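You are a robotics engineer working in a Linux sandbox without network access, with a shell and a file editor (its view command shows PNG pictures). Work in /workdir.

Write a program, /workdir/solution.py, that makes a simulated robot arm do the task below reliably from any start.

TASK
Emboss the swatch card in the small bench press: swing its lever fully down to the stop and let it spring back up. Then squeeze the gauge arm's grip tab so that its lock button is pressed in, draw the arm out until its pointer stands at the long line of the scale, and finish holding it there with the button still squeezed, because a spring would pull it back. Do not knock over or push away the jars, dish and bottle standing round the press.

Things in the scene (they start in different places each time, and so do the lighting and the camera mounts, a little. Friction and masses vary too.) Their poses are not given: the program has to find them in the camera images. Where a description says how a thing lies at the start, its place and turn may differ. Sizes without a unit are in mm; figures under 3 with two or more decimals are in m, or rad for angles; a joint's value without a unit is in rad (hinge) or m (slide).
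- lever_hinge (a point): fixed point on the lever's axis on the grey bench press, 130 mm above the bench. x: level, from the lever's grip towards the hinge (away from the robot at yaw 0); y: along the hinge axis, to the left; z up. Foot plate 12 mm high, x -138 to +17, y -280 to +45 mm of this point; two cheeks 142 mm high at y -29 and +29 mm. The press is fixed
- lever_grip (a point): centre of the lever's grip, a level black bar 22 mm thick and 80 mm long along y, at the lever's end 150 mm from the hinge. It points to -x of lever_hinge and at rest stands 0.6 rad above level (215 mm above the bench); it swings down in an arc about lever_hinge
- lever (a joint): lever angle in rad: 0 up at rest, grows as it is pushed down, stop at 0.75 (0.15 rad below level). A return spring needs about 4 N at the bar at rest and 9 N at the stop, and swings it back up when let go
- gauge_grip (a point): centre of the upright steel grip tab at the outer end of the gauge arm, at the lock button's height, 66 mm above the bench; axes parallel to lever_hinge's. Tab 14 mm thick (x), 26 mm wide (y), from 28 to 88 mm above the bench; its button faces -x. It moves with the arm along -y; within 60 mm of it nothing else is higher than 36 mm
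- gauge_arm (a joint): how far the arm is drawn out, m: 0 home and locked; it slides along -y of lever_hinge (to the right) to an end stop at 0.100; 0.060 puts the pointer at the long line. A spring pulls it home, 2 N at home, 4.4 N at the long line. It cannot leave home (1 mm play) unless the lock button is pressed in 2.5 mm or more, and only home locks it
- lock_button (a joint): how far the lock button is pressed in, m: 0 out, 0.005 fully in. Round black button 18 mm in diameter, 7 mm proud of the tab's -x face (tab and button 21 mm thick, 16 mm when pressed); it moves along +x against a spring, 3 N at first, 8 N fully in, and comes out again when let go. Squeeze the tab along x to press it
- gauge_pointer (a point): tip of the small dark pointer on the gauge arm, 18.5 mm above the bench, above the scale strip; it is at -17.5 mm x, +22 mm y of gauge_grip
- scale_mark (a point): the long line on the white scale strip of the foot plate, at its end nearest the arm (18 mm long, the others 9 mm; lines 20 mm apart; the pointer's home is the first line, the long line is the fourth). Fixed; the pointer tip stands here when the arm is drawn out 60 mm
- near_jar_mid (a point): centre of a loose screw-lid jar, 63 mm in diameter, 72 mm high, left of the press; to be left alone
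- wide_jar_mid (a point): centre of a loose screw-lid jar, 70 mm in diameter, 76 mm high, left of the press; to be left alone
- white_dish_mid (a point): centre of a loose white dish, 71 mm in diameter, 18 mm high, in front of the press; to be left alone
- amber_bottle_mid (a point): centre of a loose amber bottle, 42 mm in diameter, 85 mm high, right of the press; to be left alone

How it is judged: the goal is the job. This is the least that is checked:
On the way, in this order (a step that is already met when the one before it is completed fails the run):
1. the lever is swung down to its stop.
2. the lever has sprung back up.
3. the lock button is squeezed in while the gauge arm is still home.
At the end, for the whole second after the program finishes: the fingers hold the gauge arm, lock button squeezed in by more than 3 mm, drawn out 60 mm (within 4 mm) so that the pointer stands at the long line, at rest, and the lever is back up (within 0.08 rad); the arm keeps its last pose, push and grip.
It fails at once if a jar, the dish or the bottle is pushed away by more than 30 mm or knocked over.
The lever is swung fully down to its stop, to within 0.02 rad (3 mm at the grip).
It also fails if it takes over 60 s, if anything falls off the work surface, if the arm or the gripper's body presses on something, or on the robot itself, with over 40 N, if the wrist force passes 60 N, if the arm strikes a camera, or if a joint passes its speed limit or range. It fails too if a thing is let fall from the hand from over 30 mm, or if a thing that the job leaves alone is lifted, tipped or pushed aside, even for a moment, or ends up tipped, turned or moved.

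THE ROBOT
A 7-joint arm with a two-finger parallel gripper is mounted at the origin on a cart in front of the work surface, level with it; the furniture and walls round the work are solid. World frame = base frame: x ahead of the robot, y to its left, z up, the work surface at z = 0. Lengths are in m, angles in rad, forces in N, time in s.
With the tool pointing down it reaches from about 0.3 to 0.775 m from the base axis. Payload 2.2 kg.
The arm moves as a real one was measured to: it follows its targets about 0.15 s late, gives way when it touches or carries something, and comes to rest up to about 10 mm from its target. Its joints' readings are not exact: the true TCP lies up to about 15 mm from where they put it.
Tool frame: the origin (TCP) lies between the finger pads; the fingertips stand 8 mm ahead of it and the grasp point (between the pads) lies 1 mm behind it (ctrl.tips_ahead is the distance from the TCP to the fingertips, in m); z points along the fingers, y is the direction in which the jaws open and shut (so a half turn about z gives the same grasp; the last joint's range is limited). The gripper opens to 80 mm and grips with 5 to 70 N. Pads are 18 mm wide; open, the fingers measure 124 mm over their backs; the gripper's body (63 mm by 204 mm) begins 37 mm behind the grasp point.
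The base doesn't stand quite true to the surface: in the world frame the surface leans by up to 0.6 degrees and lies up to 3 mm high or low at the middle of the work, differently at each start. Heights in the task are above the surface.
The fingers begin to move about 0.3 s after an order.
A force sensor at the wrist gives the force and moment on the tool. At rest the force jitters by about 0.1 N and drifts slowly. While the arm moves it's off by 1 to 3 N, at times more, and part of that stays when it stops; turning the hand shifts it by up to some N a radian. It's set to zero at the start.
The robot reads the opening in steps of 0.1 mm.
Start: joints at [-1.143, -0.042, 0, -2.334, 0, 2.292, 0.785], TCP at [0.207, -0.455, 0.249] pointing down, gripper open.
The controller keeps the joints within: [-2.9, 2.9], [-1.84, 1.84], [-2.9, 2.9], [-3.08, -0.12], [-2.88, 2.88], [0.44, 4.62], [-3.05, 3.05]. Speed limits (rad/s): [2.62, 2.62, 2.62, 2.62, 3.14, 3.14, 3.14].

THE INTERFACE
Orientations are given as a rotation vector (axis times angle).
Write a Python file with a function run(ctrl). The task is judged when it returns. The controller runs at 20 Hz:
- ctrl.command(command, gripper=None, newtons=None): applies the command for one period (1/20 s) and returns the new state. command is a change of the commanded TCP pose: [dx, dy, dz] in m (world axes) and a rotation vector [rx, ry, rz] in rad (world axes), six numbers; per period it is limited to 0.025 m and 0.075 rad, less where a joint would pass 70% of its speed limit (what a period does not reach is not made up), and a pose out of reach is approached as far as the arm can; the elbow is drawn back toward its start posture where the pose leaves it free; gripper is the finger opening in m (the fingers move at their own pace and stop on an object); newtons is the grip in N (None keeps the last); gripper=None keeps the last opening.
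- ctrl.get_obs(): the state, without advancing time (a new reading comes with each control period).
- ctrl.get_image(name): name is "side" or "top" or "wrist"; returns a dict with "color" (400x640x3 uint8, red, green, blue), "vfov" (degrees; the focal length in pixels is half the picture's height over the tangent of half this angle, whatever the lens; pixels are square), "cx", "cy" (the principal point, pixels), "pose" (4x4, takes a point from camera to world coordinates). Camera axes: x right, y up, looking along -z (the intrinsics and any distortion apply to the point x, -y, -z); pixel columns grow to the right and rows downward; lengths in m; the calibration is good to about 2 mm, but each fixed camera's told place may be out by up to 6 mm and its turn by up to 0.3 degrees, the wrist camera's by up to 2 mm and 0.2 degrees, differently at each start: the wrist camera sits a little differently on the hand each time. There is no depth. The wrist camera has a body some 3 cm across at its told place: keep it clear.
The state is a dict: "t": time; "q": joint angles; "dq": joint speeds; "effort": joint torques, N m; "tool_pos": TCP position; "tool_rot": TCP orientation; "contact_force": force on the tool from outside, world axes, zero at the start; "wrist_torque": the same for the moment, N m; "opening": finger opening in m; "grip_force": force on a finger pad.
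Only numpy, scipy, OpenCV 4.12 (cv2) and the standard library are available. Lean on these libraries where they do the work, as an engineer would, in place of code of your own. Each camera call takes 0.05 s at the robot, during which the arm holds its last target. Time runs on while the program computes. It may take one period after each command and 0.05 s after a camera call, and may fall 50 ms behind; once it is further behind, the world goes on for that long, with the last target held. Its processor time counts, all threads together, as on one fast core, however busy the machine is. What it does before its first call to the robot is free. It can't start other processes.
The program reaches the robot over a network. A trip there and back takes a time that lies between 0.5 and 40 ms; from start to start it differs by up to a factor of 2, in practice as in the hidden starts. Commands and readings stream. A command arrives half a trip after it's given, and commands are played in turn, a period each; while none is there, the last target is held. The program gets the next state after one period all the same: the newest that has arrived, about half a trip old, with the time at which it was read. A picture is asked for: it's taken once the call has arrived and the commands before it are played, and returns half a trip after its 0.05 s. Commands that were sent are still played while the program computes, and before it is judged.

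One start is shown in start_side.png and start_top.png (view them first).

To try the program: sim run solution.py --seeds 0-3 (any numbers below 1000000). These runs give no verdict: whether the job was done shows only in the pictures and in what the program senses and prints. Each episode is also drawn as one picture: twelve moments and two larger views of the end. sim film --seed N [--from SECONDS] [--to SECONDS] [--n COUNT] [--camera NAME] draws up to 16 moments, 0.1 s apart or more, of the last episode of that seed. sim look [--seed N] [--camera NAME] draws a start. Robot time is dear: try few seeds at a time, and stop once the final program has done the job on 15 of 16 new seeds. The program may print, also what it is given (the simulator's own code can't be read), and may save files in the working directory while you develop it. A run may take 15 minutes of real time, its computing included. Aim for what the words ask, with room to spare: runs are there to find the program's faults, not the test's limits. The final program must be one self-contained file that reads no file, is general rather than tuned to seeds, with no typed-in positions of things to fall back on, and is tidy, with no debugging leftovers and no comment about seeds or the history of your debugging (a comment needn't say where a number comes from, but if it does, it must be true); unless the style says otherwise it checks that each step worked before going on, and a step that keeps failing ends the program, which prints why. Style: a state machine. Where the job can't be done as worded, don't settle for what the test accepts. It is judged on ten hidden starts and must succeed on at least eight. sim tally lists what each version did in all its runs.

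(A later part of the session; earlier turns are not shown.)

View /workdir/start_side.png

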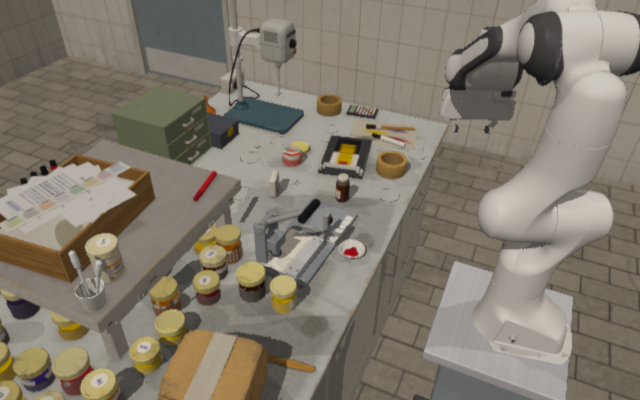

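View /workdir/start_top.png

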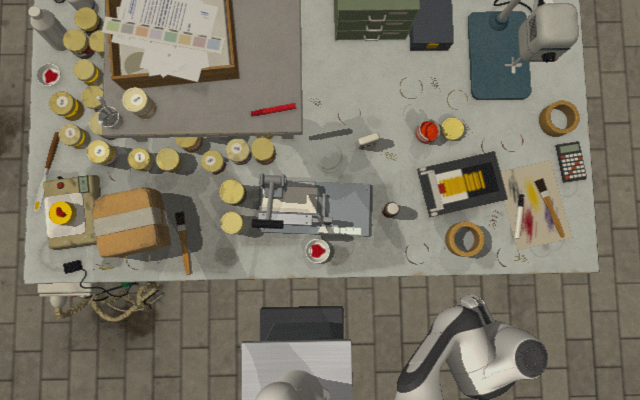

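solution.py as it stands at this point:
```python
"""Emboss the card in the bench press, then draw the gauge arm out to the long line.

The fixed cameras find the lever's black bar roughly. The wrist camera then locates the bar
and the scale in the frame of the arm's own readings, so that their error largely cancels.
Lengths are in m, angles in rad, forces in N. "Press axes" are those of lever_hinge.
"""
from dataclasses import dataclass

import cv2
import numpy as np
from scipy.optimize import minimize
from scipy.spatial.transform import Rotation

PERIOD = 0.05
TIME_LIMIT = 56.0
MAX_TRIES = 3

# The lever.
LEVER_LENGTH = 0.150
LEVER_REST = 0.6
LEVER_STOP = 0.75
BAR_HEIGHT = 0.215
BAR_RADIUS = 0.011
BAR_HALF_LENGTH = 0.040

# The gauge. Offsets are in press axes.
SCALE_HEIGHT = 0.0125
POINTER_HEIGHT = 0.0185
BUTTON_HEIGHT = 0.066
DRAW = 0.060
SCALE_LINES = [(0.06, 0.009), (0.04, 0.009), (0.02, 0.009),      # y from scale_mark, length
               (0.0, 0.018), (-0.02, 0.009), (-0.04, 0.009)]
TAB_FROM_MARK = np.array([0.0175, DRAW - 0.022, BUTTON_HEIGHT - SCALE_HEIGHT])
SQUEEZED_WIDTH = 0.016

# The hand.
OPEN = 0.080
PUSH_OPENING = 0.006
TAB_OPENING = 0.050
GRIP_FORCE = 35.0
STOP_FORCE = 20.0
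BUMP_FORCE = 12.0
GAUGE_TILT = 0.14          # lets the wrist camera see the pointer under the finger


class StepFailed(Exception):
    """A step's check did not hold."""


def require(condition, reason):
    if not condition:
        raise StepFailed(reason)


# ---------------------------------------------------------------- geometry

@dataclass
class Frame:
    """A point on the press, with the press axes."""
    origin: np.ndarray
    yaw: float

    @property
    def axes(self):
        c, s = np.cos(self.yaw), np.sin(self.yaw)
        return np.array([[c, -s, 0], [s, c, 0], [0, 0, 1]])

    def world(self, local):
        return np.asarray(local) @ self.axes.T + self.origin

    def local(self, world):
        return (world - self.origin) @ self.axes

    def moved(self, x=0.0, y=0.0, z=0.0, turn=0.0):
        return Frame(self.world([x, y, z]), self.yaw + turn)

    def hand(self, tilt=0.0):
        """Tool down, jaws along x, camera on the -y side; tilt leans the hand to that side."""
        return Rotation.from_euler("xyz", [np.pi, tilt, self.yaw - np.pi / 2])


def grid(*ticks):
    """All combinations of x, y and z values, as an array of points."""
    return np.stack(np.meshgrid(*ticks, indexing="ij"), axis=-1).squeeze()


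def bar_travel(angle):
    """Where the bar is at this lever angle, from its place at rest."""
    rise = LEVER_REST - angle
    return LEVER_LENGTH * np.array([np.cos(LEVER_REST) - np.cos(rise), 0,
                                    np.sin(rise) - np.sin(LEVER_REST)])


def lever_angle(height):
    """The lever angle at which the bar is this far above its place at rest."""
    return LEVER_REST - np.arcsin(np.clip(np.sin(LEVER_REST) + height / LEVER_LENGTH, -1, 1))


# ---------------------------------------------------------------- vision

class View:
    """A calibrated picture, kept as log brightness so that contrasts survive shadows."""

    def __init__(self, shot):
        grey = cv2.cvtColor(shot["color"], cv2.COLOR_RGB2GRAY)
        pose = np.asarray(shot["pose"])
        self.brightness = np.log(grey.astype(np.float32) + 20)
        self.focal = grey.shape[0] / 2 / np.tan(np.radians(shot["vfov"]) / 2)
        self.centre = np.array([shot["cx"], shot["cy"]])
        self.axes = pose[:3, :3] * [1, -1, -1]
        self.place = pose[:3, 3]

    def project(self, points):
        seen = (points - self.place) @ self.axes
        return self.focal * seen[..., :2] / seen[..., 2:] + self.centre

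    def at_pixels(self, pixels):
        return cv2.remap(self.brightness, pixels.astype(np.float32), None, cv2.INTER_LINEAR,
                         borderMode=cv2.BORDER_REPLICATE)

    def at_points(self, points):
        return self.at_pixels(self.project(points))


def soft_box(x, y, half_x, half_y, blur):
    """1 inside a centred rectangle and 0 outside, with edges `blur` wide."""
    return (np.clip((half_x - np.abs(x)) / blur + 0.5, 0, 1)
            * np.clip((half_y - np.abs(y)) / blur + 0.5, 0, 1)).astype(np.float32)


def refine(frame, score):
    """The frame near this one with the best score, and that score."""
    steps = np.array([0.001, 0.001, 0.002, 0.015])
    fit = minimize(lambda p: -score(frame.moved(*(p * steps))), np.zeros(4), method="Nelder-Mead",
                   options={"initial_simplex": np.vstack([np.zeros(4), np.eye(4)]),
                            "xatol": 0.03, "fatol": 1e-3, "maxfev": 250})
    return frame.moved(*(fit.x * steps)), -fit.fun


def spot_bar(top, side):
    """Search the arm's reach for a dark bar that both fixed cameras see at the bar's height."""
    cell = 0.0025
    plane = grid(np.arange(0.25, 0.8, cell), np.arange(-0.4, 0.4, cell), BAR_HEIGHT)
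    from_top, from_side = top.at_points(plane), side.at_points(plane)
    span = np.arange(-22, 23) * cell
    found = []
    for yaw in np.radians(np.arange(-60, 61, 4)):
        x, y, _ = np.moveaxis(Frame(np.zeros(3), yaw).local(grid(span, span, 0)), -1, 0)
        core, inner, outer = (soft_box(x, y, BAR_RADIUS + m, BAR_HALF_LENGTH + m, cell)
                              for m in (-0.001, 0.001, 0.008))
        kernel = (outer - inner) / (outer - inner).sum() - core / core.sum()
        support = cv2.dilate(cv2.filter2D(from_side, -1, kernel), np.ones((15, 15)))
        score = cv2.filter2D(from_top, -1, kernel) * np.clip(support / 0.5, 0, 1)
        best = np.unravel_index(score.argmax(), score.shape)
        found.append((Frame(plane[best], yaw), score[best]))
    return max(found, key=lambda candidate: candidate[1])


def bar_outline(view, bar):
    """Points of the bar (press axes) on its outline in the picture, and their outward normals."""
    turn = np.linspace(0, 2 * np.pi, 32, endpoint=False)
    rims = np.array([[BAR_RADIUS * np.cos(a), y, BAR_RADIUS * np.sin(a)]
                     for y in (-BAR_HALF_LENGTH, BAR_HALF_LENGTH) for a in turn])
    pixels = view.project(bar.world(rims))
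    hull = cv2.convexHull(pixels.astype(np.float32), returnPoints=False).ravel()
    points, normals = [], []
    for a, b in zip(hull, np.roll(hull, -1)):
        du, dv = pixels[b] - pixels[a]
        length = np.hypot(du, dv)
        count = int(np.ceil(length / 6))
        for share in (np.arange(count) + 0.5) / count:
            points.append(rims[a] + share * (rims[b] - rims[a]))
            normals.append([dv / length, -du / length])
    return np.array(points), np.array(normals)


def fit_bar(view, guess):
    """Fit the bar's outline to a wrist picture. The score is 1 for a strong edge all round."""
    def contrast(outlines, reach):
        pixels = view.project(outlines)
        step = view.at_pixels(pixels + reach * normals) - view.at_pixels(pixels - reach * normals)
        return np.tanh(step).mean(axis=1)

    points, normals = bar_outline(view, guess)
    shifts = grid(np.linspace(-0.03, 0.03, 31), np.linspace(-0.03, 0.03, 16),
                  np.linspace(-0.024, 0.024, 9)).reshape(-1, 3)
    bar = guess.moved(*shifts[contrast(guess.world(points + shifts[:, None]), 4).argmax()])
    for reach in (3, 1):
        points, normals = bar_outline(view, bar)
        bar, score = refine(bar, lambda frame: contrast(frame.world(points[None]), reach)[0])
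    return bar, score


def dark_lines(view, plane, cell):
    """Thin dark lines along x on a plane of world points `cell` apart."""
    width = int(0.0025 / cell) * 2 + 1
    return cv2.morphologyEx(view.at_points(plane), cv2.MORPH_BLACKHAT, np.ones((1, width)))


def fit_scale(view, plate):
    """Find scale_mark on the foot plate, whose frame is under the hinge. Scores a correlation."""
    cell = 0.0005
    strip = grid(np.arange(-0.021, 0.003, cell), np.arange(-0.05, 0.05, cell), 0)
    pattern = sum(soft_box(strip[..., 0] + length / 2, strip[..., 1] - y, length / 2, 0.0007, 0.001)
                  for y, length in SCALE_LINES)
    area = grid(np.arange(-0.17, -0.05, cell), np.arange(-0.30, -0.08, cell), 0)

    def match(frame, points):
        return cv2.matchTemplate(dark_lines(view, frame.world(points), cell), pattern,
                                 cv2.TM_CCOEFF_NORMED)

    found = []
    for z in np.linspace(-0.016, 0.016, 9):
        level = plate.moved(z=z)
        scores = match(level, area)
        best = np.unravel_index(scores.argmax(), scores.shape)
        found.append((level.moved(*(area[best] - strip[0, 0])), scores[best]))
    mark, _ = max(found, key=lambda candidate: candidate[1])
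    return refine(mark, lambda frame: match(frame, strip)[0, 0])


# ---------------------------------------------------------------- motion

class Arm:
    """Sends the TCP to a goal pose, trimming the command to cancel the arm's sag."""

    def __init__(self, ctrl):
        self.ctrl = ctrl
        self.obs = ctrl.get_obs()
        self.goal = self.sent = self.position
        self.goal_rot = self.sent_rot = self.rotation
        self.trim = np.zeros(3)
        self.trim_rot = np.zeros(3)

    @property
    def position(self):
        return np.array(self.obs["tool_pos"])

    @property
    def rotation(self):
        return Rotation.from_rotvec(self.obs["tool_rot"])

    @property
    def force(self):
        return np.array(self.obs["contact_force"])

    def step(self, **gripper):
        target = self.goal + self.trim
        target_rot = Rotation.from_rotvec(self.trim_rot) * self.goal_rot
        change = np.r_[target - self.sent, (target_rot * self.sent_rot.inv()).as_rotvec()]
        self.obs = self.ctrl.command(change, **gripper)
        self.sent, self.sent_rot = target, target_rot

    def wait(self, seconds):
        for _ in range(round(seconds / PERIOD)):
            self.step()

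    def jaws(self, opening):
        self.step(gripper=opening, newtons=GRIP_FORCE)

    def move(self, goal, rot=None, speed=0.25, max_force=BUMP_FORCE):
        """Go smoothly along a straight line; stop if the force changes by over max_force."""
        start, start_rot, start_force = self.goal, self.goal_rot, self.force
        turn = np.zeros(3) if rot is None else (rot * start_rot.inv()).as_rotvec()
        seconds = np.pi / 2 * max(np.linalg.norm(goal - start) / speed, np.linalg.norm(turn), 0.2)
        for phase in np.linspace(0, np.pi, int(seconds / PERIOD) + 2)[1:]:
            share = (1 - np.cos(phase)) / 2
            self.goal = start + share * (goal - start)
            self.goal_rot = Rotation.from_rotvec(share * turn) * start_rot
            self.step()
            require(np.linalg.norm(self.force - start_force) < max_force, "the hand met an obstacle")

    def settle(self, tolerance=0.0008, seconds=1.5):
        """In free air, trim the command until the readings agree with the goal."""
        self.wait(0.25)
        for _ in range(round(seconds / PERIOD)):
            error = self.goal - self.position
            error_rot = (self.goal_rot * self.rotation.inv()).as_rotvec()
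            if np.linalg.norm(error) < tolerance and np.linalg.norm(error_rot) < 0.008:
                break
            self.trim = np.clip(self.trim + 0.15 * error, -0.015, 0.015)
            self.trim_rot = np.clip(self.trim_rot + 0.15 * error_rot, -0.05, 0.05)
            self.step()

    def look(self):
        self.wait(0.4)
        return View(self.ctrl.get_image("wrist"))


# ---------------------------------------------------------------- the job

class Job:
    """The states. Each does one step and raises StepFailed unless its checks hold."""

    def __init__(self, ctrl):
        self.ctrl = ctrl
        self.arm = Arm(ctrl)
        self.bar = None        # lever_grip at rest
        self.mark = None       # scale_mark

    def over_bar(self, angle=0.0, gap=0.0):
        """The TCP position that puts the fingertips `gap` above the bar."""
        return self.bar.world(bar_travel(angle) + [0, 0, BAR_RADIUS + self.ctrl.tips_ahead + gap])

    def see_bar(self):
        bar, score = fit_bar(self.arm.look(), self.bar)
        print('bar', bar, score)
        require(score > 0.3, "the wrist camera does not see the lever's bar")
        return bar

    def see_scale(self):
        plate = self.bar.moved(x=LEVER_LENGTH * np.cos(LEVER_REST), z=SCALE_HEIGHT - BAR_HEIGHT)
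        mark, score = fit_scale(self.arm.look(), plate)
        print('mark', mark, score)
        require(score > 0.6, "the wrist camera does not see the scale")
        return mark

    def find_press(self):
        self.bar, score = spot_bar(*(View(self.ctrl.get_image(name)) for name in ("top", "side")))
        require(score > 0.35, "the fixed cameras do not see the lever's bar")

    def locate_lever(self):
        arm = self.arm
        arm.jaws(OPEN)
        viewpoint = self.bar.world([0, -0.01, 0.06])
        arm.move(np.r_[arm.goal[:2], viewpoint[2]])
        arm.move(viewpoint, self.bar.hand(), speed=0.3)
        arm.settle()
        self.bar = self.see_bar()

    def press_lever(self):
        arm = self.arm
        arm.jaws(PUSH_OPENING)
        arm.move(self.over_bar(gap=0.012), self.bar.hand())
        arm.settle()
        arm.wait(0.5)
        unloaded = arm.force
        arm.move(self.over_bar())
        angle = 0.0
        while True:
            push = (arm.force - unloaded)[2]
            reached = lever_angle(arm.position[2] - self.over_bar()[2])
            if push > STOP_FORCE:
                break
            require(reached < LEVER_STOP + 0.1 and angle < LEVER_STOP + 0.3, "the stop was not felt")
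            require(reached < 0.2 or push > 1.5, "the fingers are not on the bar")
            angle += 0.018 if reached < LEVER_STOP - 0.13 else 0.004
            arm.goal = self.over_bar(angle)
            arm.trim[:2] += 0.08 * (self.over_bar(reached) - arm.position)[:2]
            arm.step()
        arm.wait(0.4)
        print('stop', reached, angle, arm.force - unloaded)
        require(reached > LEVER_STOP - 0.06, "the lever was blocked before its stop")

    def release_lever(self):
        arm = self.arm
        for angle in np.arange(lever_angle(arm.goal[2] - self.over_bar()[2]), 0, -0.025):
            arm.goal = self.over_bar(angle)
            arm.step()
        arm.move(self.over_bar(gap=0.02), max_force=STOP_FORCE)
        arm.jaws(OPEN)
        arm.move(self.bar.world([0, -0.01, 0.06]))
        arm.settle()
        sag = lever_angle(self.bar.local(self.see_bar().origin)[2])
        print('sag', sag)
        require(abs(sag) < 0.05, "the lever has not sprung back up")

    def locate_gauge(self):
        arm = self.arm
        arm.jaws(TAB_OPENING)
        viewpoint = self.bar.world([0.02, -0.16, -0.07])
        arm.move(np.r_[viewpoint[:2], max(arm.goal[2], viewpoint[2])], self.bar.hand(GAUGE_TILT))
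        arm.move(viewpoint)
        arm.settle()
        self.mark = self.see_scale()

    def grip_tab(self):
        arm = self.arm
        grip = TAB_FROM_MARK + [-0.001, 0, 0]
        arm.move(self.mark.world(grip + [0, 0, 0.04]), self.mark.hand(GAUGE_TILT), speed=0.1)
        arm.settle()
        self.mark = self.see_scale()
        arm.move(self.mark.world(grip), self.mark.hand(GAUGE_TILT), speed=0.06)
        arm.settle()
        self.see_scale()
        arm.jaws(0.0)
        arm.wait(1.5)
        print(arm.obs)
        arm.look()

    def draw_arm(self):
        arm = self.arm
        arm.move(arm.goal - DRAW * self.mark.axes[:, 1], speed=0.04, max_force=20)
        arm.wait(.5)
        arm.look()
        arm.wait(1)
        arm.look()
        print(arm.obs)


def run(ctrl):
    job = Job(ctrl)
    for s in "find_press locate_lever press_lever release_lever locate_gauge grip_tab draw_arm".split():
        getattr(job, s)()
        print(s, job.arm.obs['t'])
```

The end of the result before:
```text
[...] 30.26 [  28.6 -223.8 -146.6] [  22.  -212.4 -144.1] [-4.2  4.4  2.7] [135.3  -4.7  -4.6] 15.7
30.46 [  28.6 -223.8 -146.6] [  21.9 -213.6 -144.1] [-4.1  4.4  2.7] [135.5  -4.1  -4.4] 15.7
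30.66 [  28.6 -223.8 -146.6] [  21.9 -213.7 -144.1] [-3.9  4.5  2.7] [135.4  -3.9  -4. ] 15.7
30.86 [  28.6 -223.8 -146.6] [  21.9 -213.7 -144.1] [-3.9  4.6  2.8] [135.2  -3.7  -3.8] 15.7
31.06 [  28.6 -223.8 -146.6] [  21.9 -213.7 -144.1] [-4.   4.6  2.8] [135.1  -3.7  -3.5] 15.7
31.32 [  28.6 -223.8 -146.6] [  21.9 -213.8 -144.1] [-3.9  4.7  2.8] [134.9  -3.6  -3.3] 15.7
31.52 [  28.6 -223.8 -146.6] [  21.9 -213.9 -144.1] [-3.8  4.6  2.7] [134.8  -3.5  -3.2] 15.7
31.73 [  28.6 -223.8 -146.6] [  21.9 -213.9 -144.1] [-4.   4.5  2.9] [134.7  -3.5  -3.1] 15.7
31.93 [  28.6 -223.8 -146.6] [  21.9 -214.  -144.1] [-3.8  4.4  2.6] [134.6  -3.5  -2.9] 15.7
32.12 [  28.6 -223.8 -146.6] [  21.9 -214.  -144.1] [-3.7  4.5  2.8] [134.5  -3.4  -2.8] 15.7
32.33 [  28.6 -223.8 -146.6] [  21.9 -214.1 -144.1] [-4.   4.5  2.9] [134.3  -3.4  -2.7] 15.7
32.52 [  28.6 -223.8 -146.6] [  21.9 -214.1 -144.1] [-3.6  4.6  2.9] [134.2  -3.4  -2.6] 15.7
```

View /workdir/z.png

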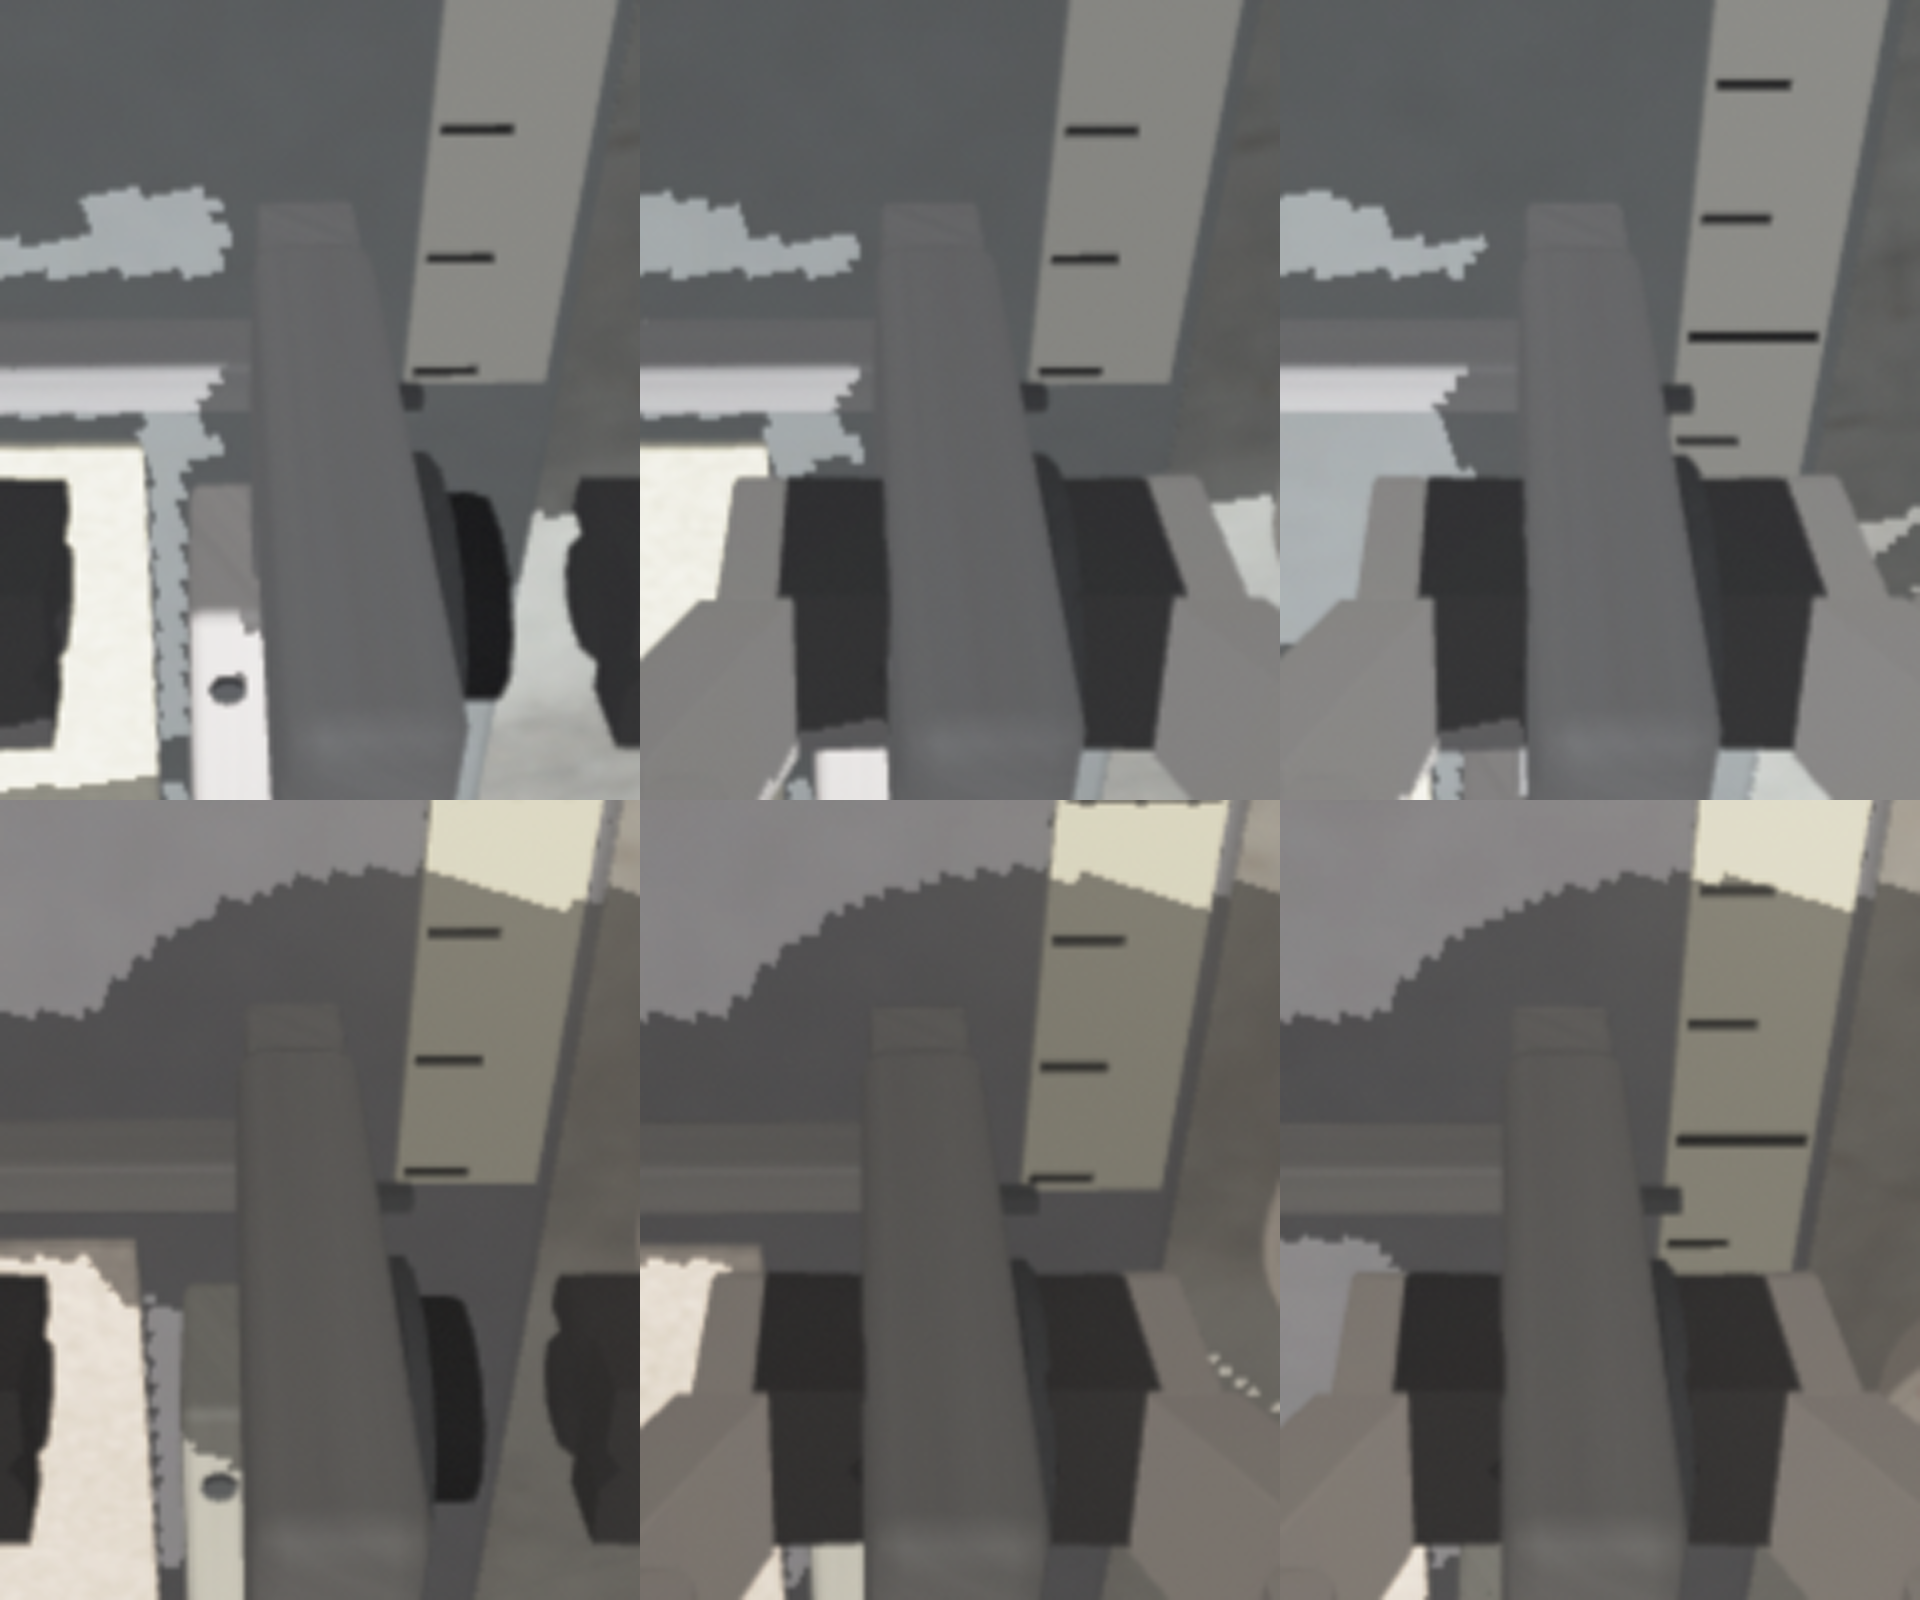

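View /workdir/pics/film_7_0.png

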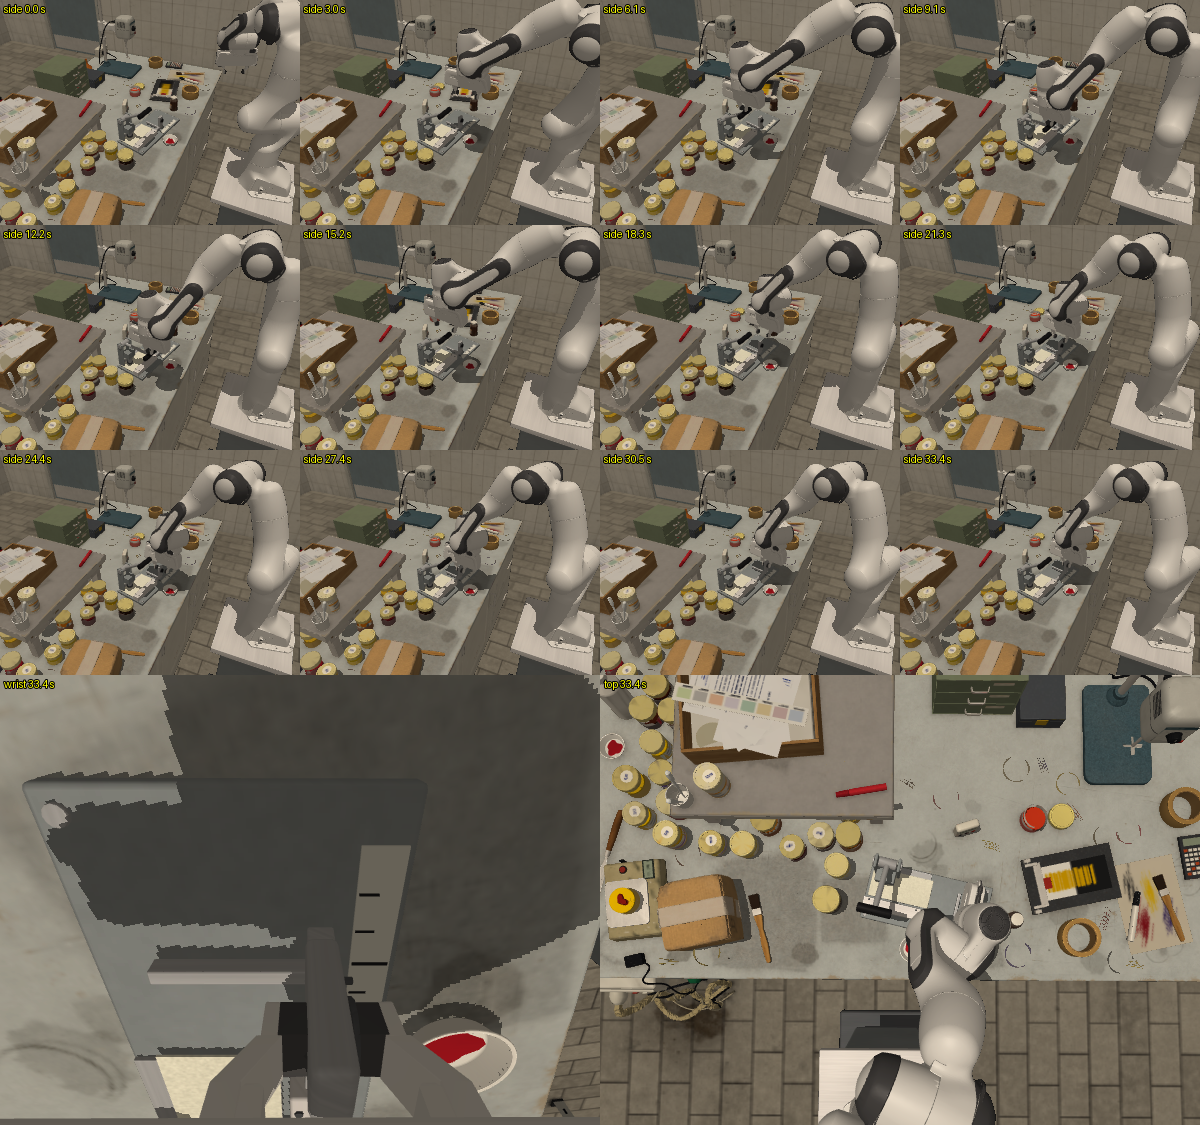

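```bash
cd /workdir; python3 - <<'E'
s=open('solution.py').read()
a=s.index('def dark_lines'); b=s.index('# ---------------------------------------------------------------- motion')
s=s[:a]+'''class ScalePattern:
    """The look of the scale's lines between two values of y from scale_mark."""
    CELL = 0.0005

    def __init__(self, y_min, y_max):
        self.strip = grid(np.arange(-0.021, 0.003, self.CELL), np.arange(y_min, y_max, self.CELL), 0)
        x, y, _ = np.moveaxis(self.strip, -1, 0)
        self.lines = sum(soft_box(x + length / 2, y - place, length / 2, 0.0007, 0.001)
                         for place, length in SCALE_LINES)

    def match(self, view, points):
        thin_and_dark = cv2.morphologyEx(view.at_points(points), cv2.MORPH_BLACKHAT, np.ones((1, 9)))
        return cv2.matchTemplate(thin_and_dark, self.lines, cv2.TM_CCOEFF_NORMED)

    def score(self, view, mark):
        return self.match(view, mark.world(self.strip))[0, 0]

    def search(self, view, frame, x_range, y_range):
        """The best place for scale_mark in a level area of this frame, and its correlation."""
        area = grid(np.arange(*x_range, self.CELL), np.arange(*y_range, self.CELL), 0)
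        scores = self.match(view, frame.world(area))
        best = np.unravel_index(scores.argmax(), scores.shape)
        return frame.moved(*(area[best] - self.strip[0, 0])), scores[best]


def fit_scale(view, bar):
    """Search the front right part of the foot plate for scale_mark."""
    pattern = ScalePattern(-0.05, 0.05)
    plate = bar.moved(x=LEVER_LENGTH * np.cos(LEVER_REST), z=SCALE_HEIGHT - BAR_HEIGHT)
    mark, _ = max((pattern.search(view, plate.moved(z=z), (-0.17, -0.05), (-0.30, -0.08))
                   for z in np.linspace(-0.02, 0.02, 11)), key=lambda candidate: candidate[1])
    return refine(mark, lambda frame: pattern.score(view, frame))


def read_gauge(view, mark):
    """How far the gauge arm is drawn out, from a picture of the pointer near the long line."""
    mark, score = ScalePattern(-0.05, 0.004).search(view, mark, (-0.029, 0.011), (-0.058, 0.012))
    require(score > 0.5, "the wrist camera does not see the long line")
    cell = 0.0001
    ys = np.arange(-0.010, 0.016, cell)
    track = grid(np.linspace(0.0008, 0.0018, 3), ys, POINTER_HEIGHT - SCALE_HEIGHT)
    profile = view.at_points(mark.world(track)).mean(axis=0)
    # Closing wipes out the thin lines. The pointer's near edge can merge with the long line,
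    # so its far edge is the one measured.
    profile = grey_closing(profile, size=round(0.003 / cell))
    darkest = profile.argmin()
    lighter = np.flatnonzero(profile[darkest:] > profile[darkest] + 0.2)
    require(lighter.size and lighter[0] * cell < 0.008, "the wrist camera does not see the pointer")
    return DRAW - (ys[darkest + lighter[0]] - POINTER_EDGE)


'''+s[b:]
s=s.replace('from scipy.optimize','from scipy.ndimage import grey_closing\nfrom scipy.optimize')
s=s.replace('from dataclasses import dataclass\n','from collections import Counter\nfrom dataclasses import dataclass\nfrom enum import Enum, auto\n')
s=s.replace('BUTTON_HEIGHT = 0.066','POINTER_EDGE = 0.0027      # from the pointer\'s tip to its far edge, as the wrist camera sees it\nBUTTON_HEIGHT = 0.066')
open('solution.py','w').write(s)
E
cat > t4.py <<'E'
from solution import *
import pickle,glob,sys
np.set_printoptions(precision=2,suppress=True,linewidth=200)
out=[]
for f in sorted(glob.glob('data/r_*')):
    log,im=pickle.load(open(f,'rb'));V=[View(i[1]) for i in im]
    b,_=fit_bar(V[2],spot_bar(V[0],V[1])[0]);m,s=fit_scale(V[6],b);print(m,s)
    print('end',read_gauge(V[-1],m),m.local(im[6][2]['tool_pos'])[1]-m.local(im[-1][2]['tool_pos'])[1],ScalePattern(-0.05, 0.004).search(V[-1], m, (-0.029, 0.011), (-0.058, 0.012)))
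    h=ScalePattern(.01,.064).search(V[6],m,(-.029,.011),(0,.07))[0]
    ys=np.arange(-.006,.006,.0005)
    print(np.c_[ys*1e3,V[6].at_points(h.world(grid([.001,.0015],ys+.06,.006))).mean(0),V[6].at_points(h.world(grid([-.005,-.006],ys+.06,0))).mean(0)].T)
    out.append(np.hstack([V[k].at_points(m.world(grid(np.arange(-.02,.02,.0001),np.arange(-.02,.02,.0001)+y,.006))) for k,y in((6,.06),(-1,0))]))
    out[-1][200]=5.5;out[-1][:,200::400]=5.5
cv2.imwrite('z.png',np.exp(np.vstack(out))-20)
E
python3 t4.py
```

View /workdir/z.png

```text
Frame(origin=array([ 0.47, -0.18,  0.02]), yaw=np.float64(-0.21729229907288689)) 0.9664568901062012
end 0.05470000000000011 0.05402912714297385 (Frame(origin=array([ 0.47, -0.18,  0.02]), yaw=np.float64(-0.21729229907288689)), np.float32(0.9557541))
[[-6.   -5.5  -5.   -4.5  -4.   -3.5  -3.   -2.5  -2.   -1.5  -1.   -0.5   0.    0.5   1.    1.5   2.    2.5   3.    3.5   4.    4.5   5.    5.5 ]
 [ 4.65  4.66  4.74  4.88  4.85  4.7   4.44  4.35  4.32  4.33  4.33  4.34  4.35  4.36  4.43  4.53  4.67  4.72  4.74  4.73  4.73  4.73  4.74  4.74]
 [ 5.06  5.06  5.06  5.06  5.06  5.06  5.06  5.06  5.05  4.99  4.85  4.46  4.44  4.63  4.89  4.97  4.96  4.83  4.76  4.74  4.74  4.73  4.73  4.73]]
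Frame(origin=array([ 0.51, -0.16,  0.02]), yaw=np.float64(0.3416945638898183)) 0.9436835646629333
end 0.0552000000000001 0.05417467908221173 (Frame(origin=array([ 0.51, -0.16,  0.02]), yaw=np.float64(0.3416945638898183)), np.float32(0.9234014))
[[-6.   -5.5  -5.   -4.5  -4.   -3.5  -3.   -2.5  -2.   -1.5  -1.   -0.5   0.    0.5   1.    1.5   2.    2.5   3.    3.5   4.    4.5   5.    5.5 ]
 [ 4.69  4.75  4.83  4.78  4.66  4.45  4.38  4.36  4.37  4.39  4.4   4.4   4.4   4.42  4.44  4.5   4.56  4.6   4.6   4.6   4.6   4.6   4.59  4.6 ]
 [ 4.97  4.97  4.97  4.97  4.98  4.97  4.97  4.97  4.93  4.85  4.49  4.38  4.48  4.71  4.84  4.88  4.73  4.63  4.6   4.61  4.61  4.61  4.61  4.61]]
[ WARN:0@2.061] global loadsave.cpp:1063 imwrite_ Unsupported depth image for selected encoder is fallbacked to CV_8U.
```

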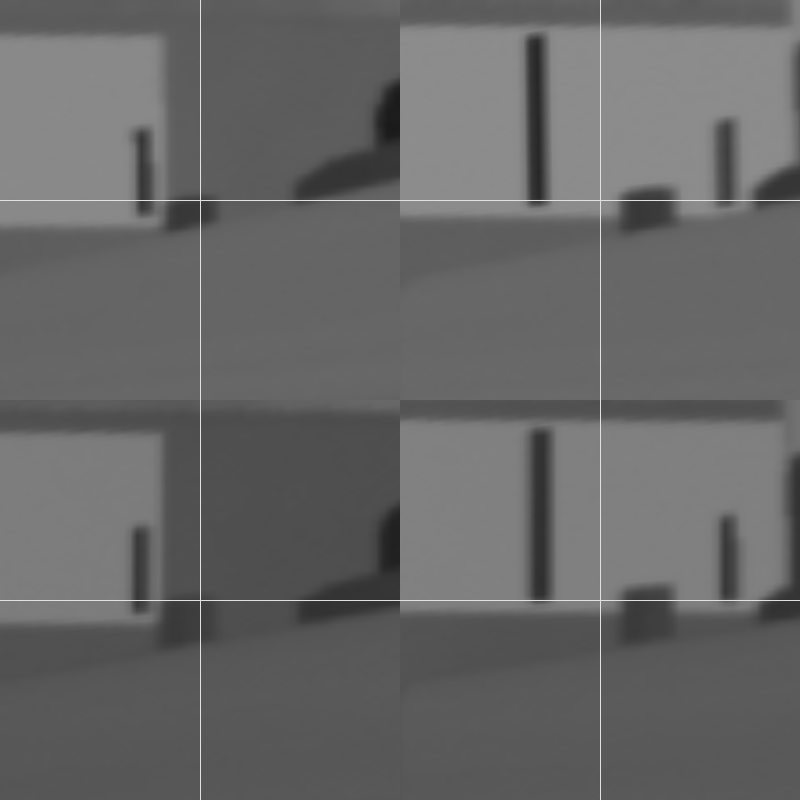

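```bash
cd /workdir; python3 - <<'E'
s=open('solution.py').read()
def rep(a,b):
    global s
    assert s.count(a)==1,a
    s=s.replace(a,b)
rep('POINTER_EDGE = 0.0027','POINTER_EDGE = 0.0018')
rep('np.arange(-0.010, 0.016, cell)','np.arange(-0.007, 0.007, cell)')
rep('np.linspace(0.0008, 0.0018, 3)','np.linspace(0.0003, 0.0013, 3)')
rep('''    require(lighter.size and lighter[0] * cell < 0.008, "the''','''    require(lighter.size, "the''')
rep('PUSH_OPENING = 0.006','PUSH_OPENING = 0.002')
rep('STOP_FORCE = 20.0','TOUCH_FORCE = 2.5\nSTOP_FORCE = 20.0')
rep('MAX_TRIES = 3\n','MAX_TRIES = 3\nDRAW_TOLERANCE = 0.001\n')
rep('''def require(''','''class OutOfTime(Exception):
    """The time allowed for the job is used up."""


def require(''')
rep('''        target = self.goal + self.trim
''','''        if self.obs["t"] > TIME_LIMIT:
            raise OutOfTime
        target = self.goal + self.trim
''')
rep('''speed=0.25, max_force=BUMP_FORCE):
        """Go smoothly along a straight line; stop if the force changes by over max_force."""
        start, start_rot, start_force = self.goal, self.goal_rot, self.force
''','''speed=0.25):
        """Go smoothly along a straight line, stopping if the hand bumps into something."""
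        start, start_rot = self.goal, self.goal_rot
        max_force = np.linalg.norm(self.force) + BUMP_FORCE
''')
rep('self.force - start_force) <','self.force) <')
rep('''    def settle(''','''    def rise_to(self, height):
        if height > self.goal[2]:
            self.move(np.r_[self.goal[:2], height], speed=0.15)

    def settle(''')
s=s[:s.index('class Job:')]+'''class Job:
    """The work of the states. Each method does one step and raises StepFailed if a check fails."""

    def __init__(self, ctrl):
        self.ctrl = ctrl
        self.arm = Arm(ctrl)
        self.bar = None        # frame at lever_grip, lever at rest
        self.touch = None      # TCP height at which the fingertips meet the resting bar
        self.unloaded = None   # force reading just before they do
        self.mark = None       # frame at scale_mark
        self.home = None       # frame at the TCP, fingers round the tab and gauge arm home

    def find_press(self):
        self.bar, score = spot_bar(*(View(self.ctrl.get_image(name)) for name in ("top", "side")))
        require(score > 0.35, "the fixed cameras do not see the lever's bar")

    # The lever

    def view_bar(self):
        arm = self.arm
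        viewpoint = self.bar.world([0, -0.01, 0.06])
        arm.rise_to(viewpoint[2])
        arm.jaws(OPEN)
        arm.move(viewpoint, self.bar.hand(), speed=0.3)
        arm.wait(0.5)
        bar, score = fit_bar(arm.look(), self.bar)
        require(score > 0.3, "the wrist camera does not see the lever's bar")
        return bar

    def on_bar(self, angle):
        """The TCP position with the fingertips on the bar, which rolls across them as it swings."""
        roll = BAR_RADIUS * (LEVER_STOP / 2 - angle)
        return self.bar.world(bar_travel(angle) + [roll, 0, BAR_RADIUS + self.ctrl.tips_ahead])

    @property
    def push(self):
        return self.arm.force[2] - self.unloaded[2]

    @property
    def swing(self):
        return lever_angle(self.arm.position[2] - self.touch)

    def locate_lever(self):
        self.bar = self.view_bar()

    def touch_lever(self):
        arm = self.arm
        expected = self.on_bar(0)
        arm.jaws(PUSH_OPENING)
        arm.move(expected + [0, 0, 0.014], self.bar.hand(), speed=0.05)
        arm.settle()
        arm.wait(0.3)
        require(arm.obs["opening"] < PUSH_OPENING + 0.002, "the fingers did not shut")
        self.unloaded = arm.force
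        while self.push < TOUCH_FORCE:
            require(arm.goal[2] > expected[2] - 0.02, "the fingertips missed the bar")
            arm.goal = arm.goal - [0, 0, 0.0006]
            arm.steer(expected)
        self.touch = arm.position[2]
        require(abs(self.touch - expected[2]) < 0.01, "the bar was not felt where it was seen")

    def press_lever(self):
        arm = self.arm
        angle = lever_angle(arm.goal[2] - self.on_bar(0)[2])
        while self.push < STOP_FORCE:
            require(self.swing < LEVER_STOP + 0.08 and angle < LEVER_STOP + 0.3,
                    "the lever's stop was not felt")
            require(self.swing < 0.3 or self.push > 1.0, "the fingertips lost the bar")
            angle += 0.015 if self.swing < LEVER_STOP - 0.12 else 0.004
            arm.goal = self.on_bar(angle)
            arm.steer(self.on_bar(self.swing))
        arm.wait(0.4)
        require(self.swing > LEVER_STOP - 0.04, "the lever was blocked before its stop")
        print(f"lever on its stop: swung {self.swing:.3f} rad, pressed with {self.push:.0f} N")

    def release_lever(self):
        """Go back up along the arc, so that the lever follows the fingertips without snapping."""
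        arm = self.arm
        for angle in np.arange(lever_angle(arm.goal[2] - self.on_bar(0)[2]), -0.1, -0.02):
            arm.goal = self.on_bar(angle)
            arm.steer(self.on_bar(self.swing))
        require(self.swing < 0.2, "the hand did not come back up")

    def check_lever_up(self):
        angle = lever_angle(self.bar.local(self.view_bar().origin)[2])
        require(abs(angle) < 0.05, "the lever has not sprung back up")
        print(f"lever back up: seen at {angle:.3f} rad")

    # The gauge

    def see_scale(self):
        self.mark, score = fit_scale(self.arm.look(), self.bar)
        require(score > 0.6, "the wrist camera does not see the scale")

    def at_tab(self, above=0.0):
        """The TCP position that centres the pads on the tab and its half-pressed button."""
        return self.mark.world(TAB_FROM_MARK + [-0.002, 0, above])

    @property
    def drawn(self):
        return -self.home.local(self.arm.position)[1]

    def require_squeeze(self):
        obs = self.arm.obs
        require(abs(obs["opening"] - SQUEEZED_WIDTH) < 0.001 and obs["grip_force"] > GRIP_FORCE / 2,
                f"the button is not squeezed in (opening {obs['opening'] * 1000:.1f} mm)")

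    def creep_to(self, distance):
        """Bring the drawn distance to this value, giving way to forces across the slide."""
        arm = self.arm
        for _ in range(round(3.0 / PERIOD)):
            self.require_squeeze()
            error = distance - self.drawn
            if abs(error) < 0.0003:
                break
            force = arm.force @ self.home.axes
            require(abs(force[1]) < STOP_FORCE, "the gauge arm is stuck")
            change = 0.00002 * force
            change[1] = -np.clip(0.1 * error, -0.0005, 0.0005)
            arm.goal = arm.goal + self.home.axes @ change
            arm.step()
        arm.wait(0.4)

    def locate_gauge(self):
        arm = self.arm
        viewpoint = self.bar.world([0.02, -0.16, -0.07])
        arm.jaws(TAB_OPENING)
        arm.rise_to(viewpoint[2])
        arm.move(np.r_[viewpoint[:2], arm.goal[2]], self.bar.hand(GAUGE_TILT))
        arm.move(viewpoint)
        self.see_scale()

    def reach_tab(self):
        arm = self.arm
        arm.move(self.at_tab(above=0.04), self.mark.hand(GAUGE_TILT), speed=0.1)
        arm.settle()
        self.see_scale()
        arm.move(self.at_tab(), self.mark.hand(GAUGE_TILT), speed=0.06)
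        self.see_scale()
        arm.move(self.at_tab(), speed=0.03)
        arm.settle()
        require(np.linalg.norm(arm.position - arm.goal) < 0.004, "the fingers did not reach the tab")

    def squeeze_tab(self):
        arm = self.arm
        arm.jaws(0.030)
        arm.wait(0.3)
        self.home = Frame(arm.position, self.mark.yaw)
        for opening in np.linspace(0.030, 0, 25):
            arm.jaws(opening)
        arm.wait(0.5)
        self.require_squeeze()

    def draw_gauge(self):
        arm = self.arm
        arm.move(arm.goal - (DRAW - self.drawn) * self.home.axes[:, 1], speed=0.04)
        arm.wait(0.2)
        self.creep_to(DRAW)
        require(abs(self.drawn - DRAW) < 0.003, "the gauge arm did not come out")

    def align_pointer(self):
        arm = self.arm
        for _ in range(MAX_TRIES):
            before = self.drawn
            reading = read_gauge(arm.look(), self.mark)
            self.require_squeeze()
            require(abs(reading - self.drawn) < 0.004, "the pointer and the hand's travel disagree")
            if abs(reading - DRAW) < DRAW_TOLERANCE and abs(self.drawn - before) < 0.0003:
                print(f"pointer at {reading * 1000:.1f} mm, hand moved {self.drawn * 1000:.1f} mm, "
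                      f"opening {arm.obs['opening'] * 1000:.1f} mm")
                return
            self.creep_to(self.drawn + DRAW - reading)
        raise StepFailed("the pointer does not come to rest at the long line")

    def let_go(self):
        """Ease the gauge arm home and open the fingers, ready for another try."""
        arm = self.arm
        arm.move(self.home.origin, speed=0.05)
        arm.jaws(TAB_OPENING)
        arm.wait(1.0)
        require(arm.obs["opening"] > TAB_OPENING - 0.005, "the fingers did not open")


class State(Enum):
    FIND_PRESS = auto()
    LOCATE_LEVER = auto()
    TOUCH_LEVER = auto()
    PRESS_LEVER = auto()
    RELEASE_LEVER = auto()
    CHECK_LEVER_UP = auto()
    LOCATE_GAUGE = auto()
    REACH_TAB = auto()
    SQUEEZE_TAB = auto()
    DRAW_GAUGE = auto()
    ALIGN_POINTER = auto()
    LET_GO = auto()
    HOLDING = auto()


# state: (its work, the next state if that succeeds, the next state if it fails)
MACHINE = {
    State.FIND_PRESS: (Job.find_press, State.LOCATE_LEVER, State.FIND_PRESS),
    State.LOCATE_LEVER: (Job.locate_lever, State.TOUCH_LEVER, State.LOCATE_LEVER),
    State.TOUCH_LEVER: (Job.touch_lever, State.PRESS_LEVER, State.LOCATE_LEVER),
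    State.PRESS_LEVER: (Job.press_lever, State.RELEASE_LEVER, State.LOCATE_LEVER),
    State.RELEASE_LEVER: (Job.release_lever, State.CHECK_LEVER_UP, State.RELEASE_LEVER),
    State.CHECK_LEVER_UP: (Job.check_lever_up, State.LOCATE_GAUGE, State.CHECK_LEVER_UP),
    State.LOCATE_GAUGE: (Job.locate_gauge, State.REACH_TAB, State.LOCATE_GAUGE),
    State.REACH_TAB: (Job.reach_tab, State.SQUEEZE_TAB, State.LOCATE_GAUGE),
    State.SQUEEZE_TAB: (Job.squeeze_tab, State.DRAW_GAUGE, State.LET_GO),
    State.DRAW_GAUGE: (Job.draw_gauge, State.ALIGN_POINTER, State.LET_GO),
    State.ALIGN_POINTER: (Job.align_pointer, State.HOLDING, State.DRAW_GAUGE),
    State.LET_GO: (Job.let_go, State.REACH_TAB, State.LET_GO),
}


def run(ctrl):
    job = Job(ctrl)
    failures = Counter()
    state = State.FIND_PRESS
    while state is not State.HOLDING:
        work, on_success, on_failure = MACHINE[state]
        try:
            work(job)
            state = on_success
        except StepFailed as reason:
            failures[state] += 1
            if failures[state] == MAX_TRIES:
                print(f"giving up, {state.name} failed {MAX_TRIES} times: {reason}")
                return
            print(f"{state.name} failed, trying again: {reason}")
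            state = on_failure
        except OutOfTime:
            print(f"giving up in {state.name}: out of time")
            return
    print("done: holding the gauge arm at the long line")
'''
rep('''        require(self.swing < 0.2, "the hand''','''        arm.wait(0.2)
        require(self.swing < 0.2, "the hand''')
rep('''    def wait(self''','''    def steer(self, point):
        """One period, trimming the command sideways to bring the TCP in line with this point."""
        self.trim[:2] = np.clip(self.trim + 0.08 * (point - self.position), -0.015, 0.015)[:2]
        self.step()

    def wait(self''')
open('solution.py','w').write(s)
E
python3 t4.py 2>&1| grep end | cut -c1-50; mkdir -p old; mv data/r_* old/; cat solution.py wrap.txt > dev.py; sim run dev.py --seeds 4-6; sim run dev.py --seeds 11
```

```text
    print('end',read_gauge(V[-1],m),m.local(im[6][
seed 4: ran (33.78 s, 0.69 s of it while the program computed)
  peaks (forces smoothed over 0.04 s; joint_speed as a share of its limit): {'wrist_N': 24.15, 'joint_speed': 0.22}
  printed:
    lever on its stop: swung 0.762 rad, pressed with 22 N
    lever back up: seen at 0.002 rad
    pointer at 60.1 mm, hand moved 60.1 mm, opening 15.7 mm
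    done: holding the gauge arm at the long line
    data/r_4349337.pkl
seed 5: ran (34.04 s, 0.6 s of it while the program computed)
  peaks (forces smoothed over 0.04 s; joint_speed as a share of its limit): {'wrist_N': 23.46, 'joint_speed': 0.29}
  printed:
    lever on its stop: swung 0.763 rad, pressed with 22 N
    lever back up: seen at -0.004 rad
    pointer at 60.1 mm, hand moved 60.4 mm, opening 15.7 mm
    done: holding the gauge arm at the long line
    data/r_4011250.pkl
seed 6: ran (33.79 s, 0.73 s of it while the program computed)
  peaks (forces smoothed over 0.04 s; joint_speed as a share of its limit): {'wrist_N': 24.01, 'joint_speed': 0.23}
  printed:
    lever on its stop: swung 0.764 rad, pressed with 22 N
    lever back up: seen at -0.001 rad
    pointer at 60.5 mm, hand moved 60.3 mm, opening 15.8 mm
    done: holding the gauge arm at the long line
    data/r_4191703.pkl
seed 4 drawn, picture: /workdir/pics/film_10_4.png
seed 5 drawn, picture: /workdir/pics/film_10_5.png
seed 6 drawn, picture: /workdir/pics/film_10_6.png
3 run
seed 11: ran (34.56 s, 0.7 s of it while the program computed)
  peaks (forces smoothed over 0.04 s; joint_speed as a share of its limit): {'wrist_N': 23.55, 'joint_speed': 0.23}
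  printed:
    lever on its stop: swung 0.764 rad, pressed with 23 N
    lever back up: seen at -0.008 rad
    pointer at 60.1 mm, hand moved 60.4 mm, opening 15.7 mm
    done: holding the gauge arm at the long line
    data/r_3961416.pkl
seed 11 drawn, picture: /workdir/pics/film_11_11.png
1 run
```

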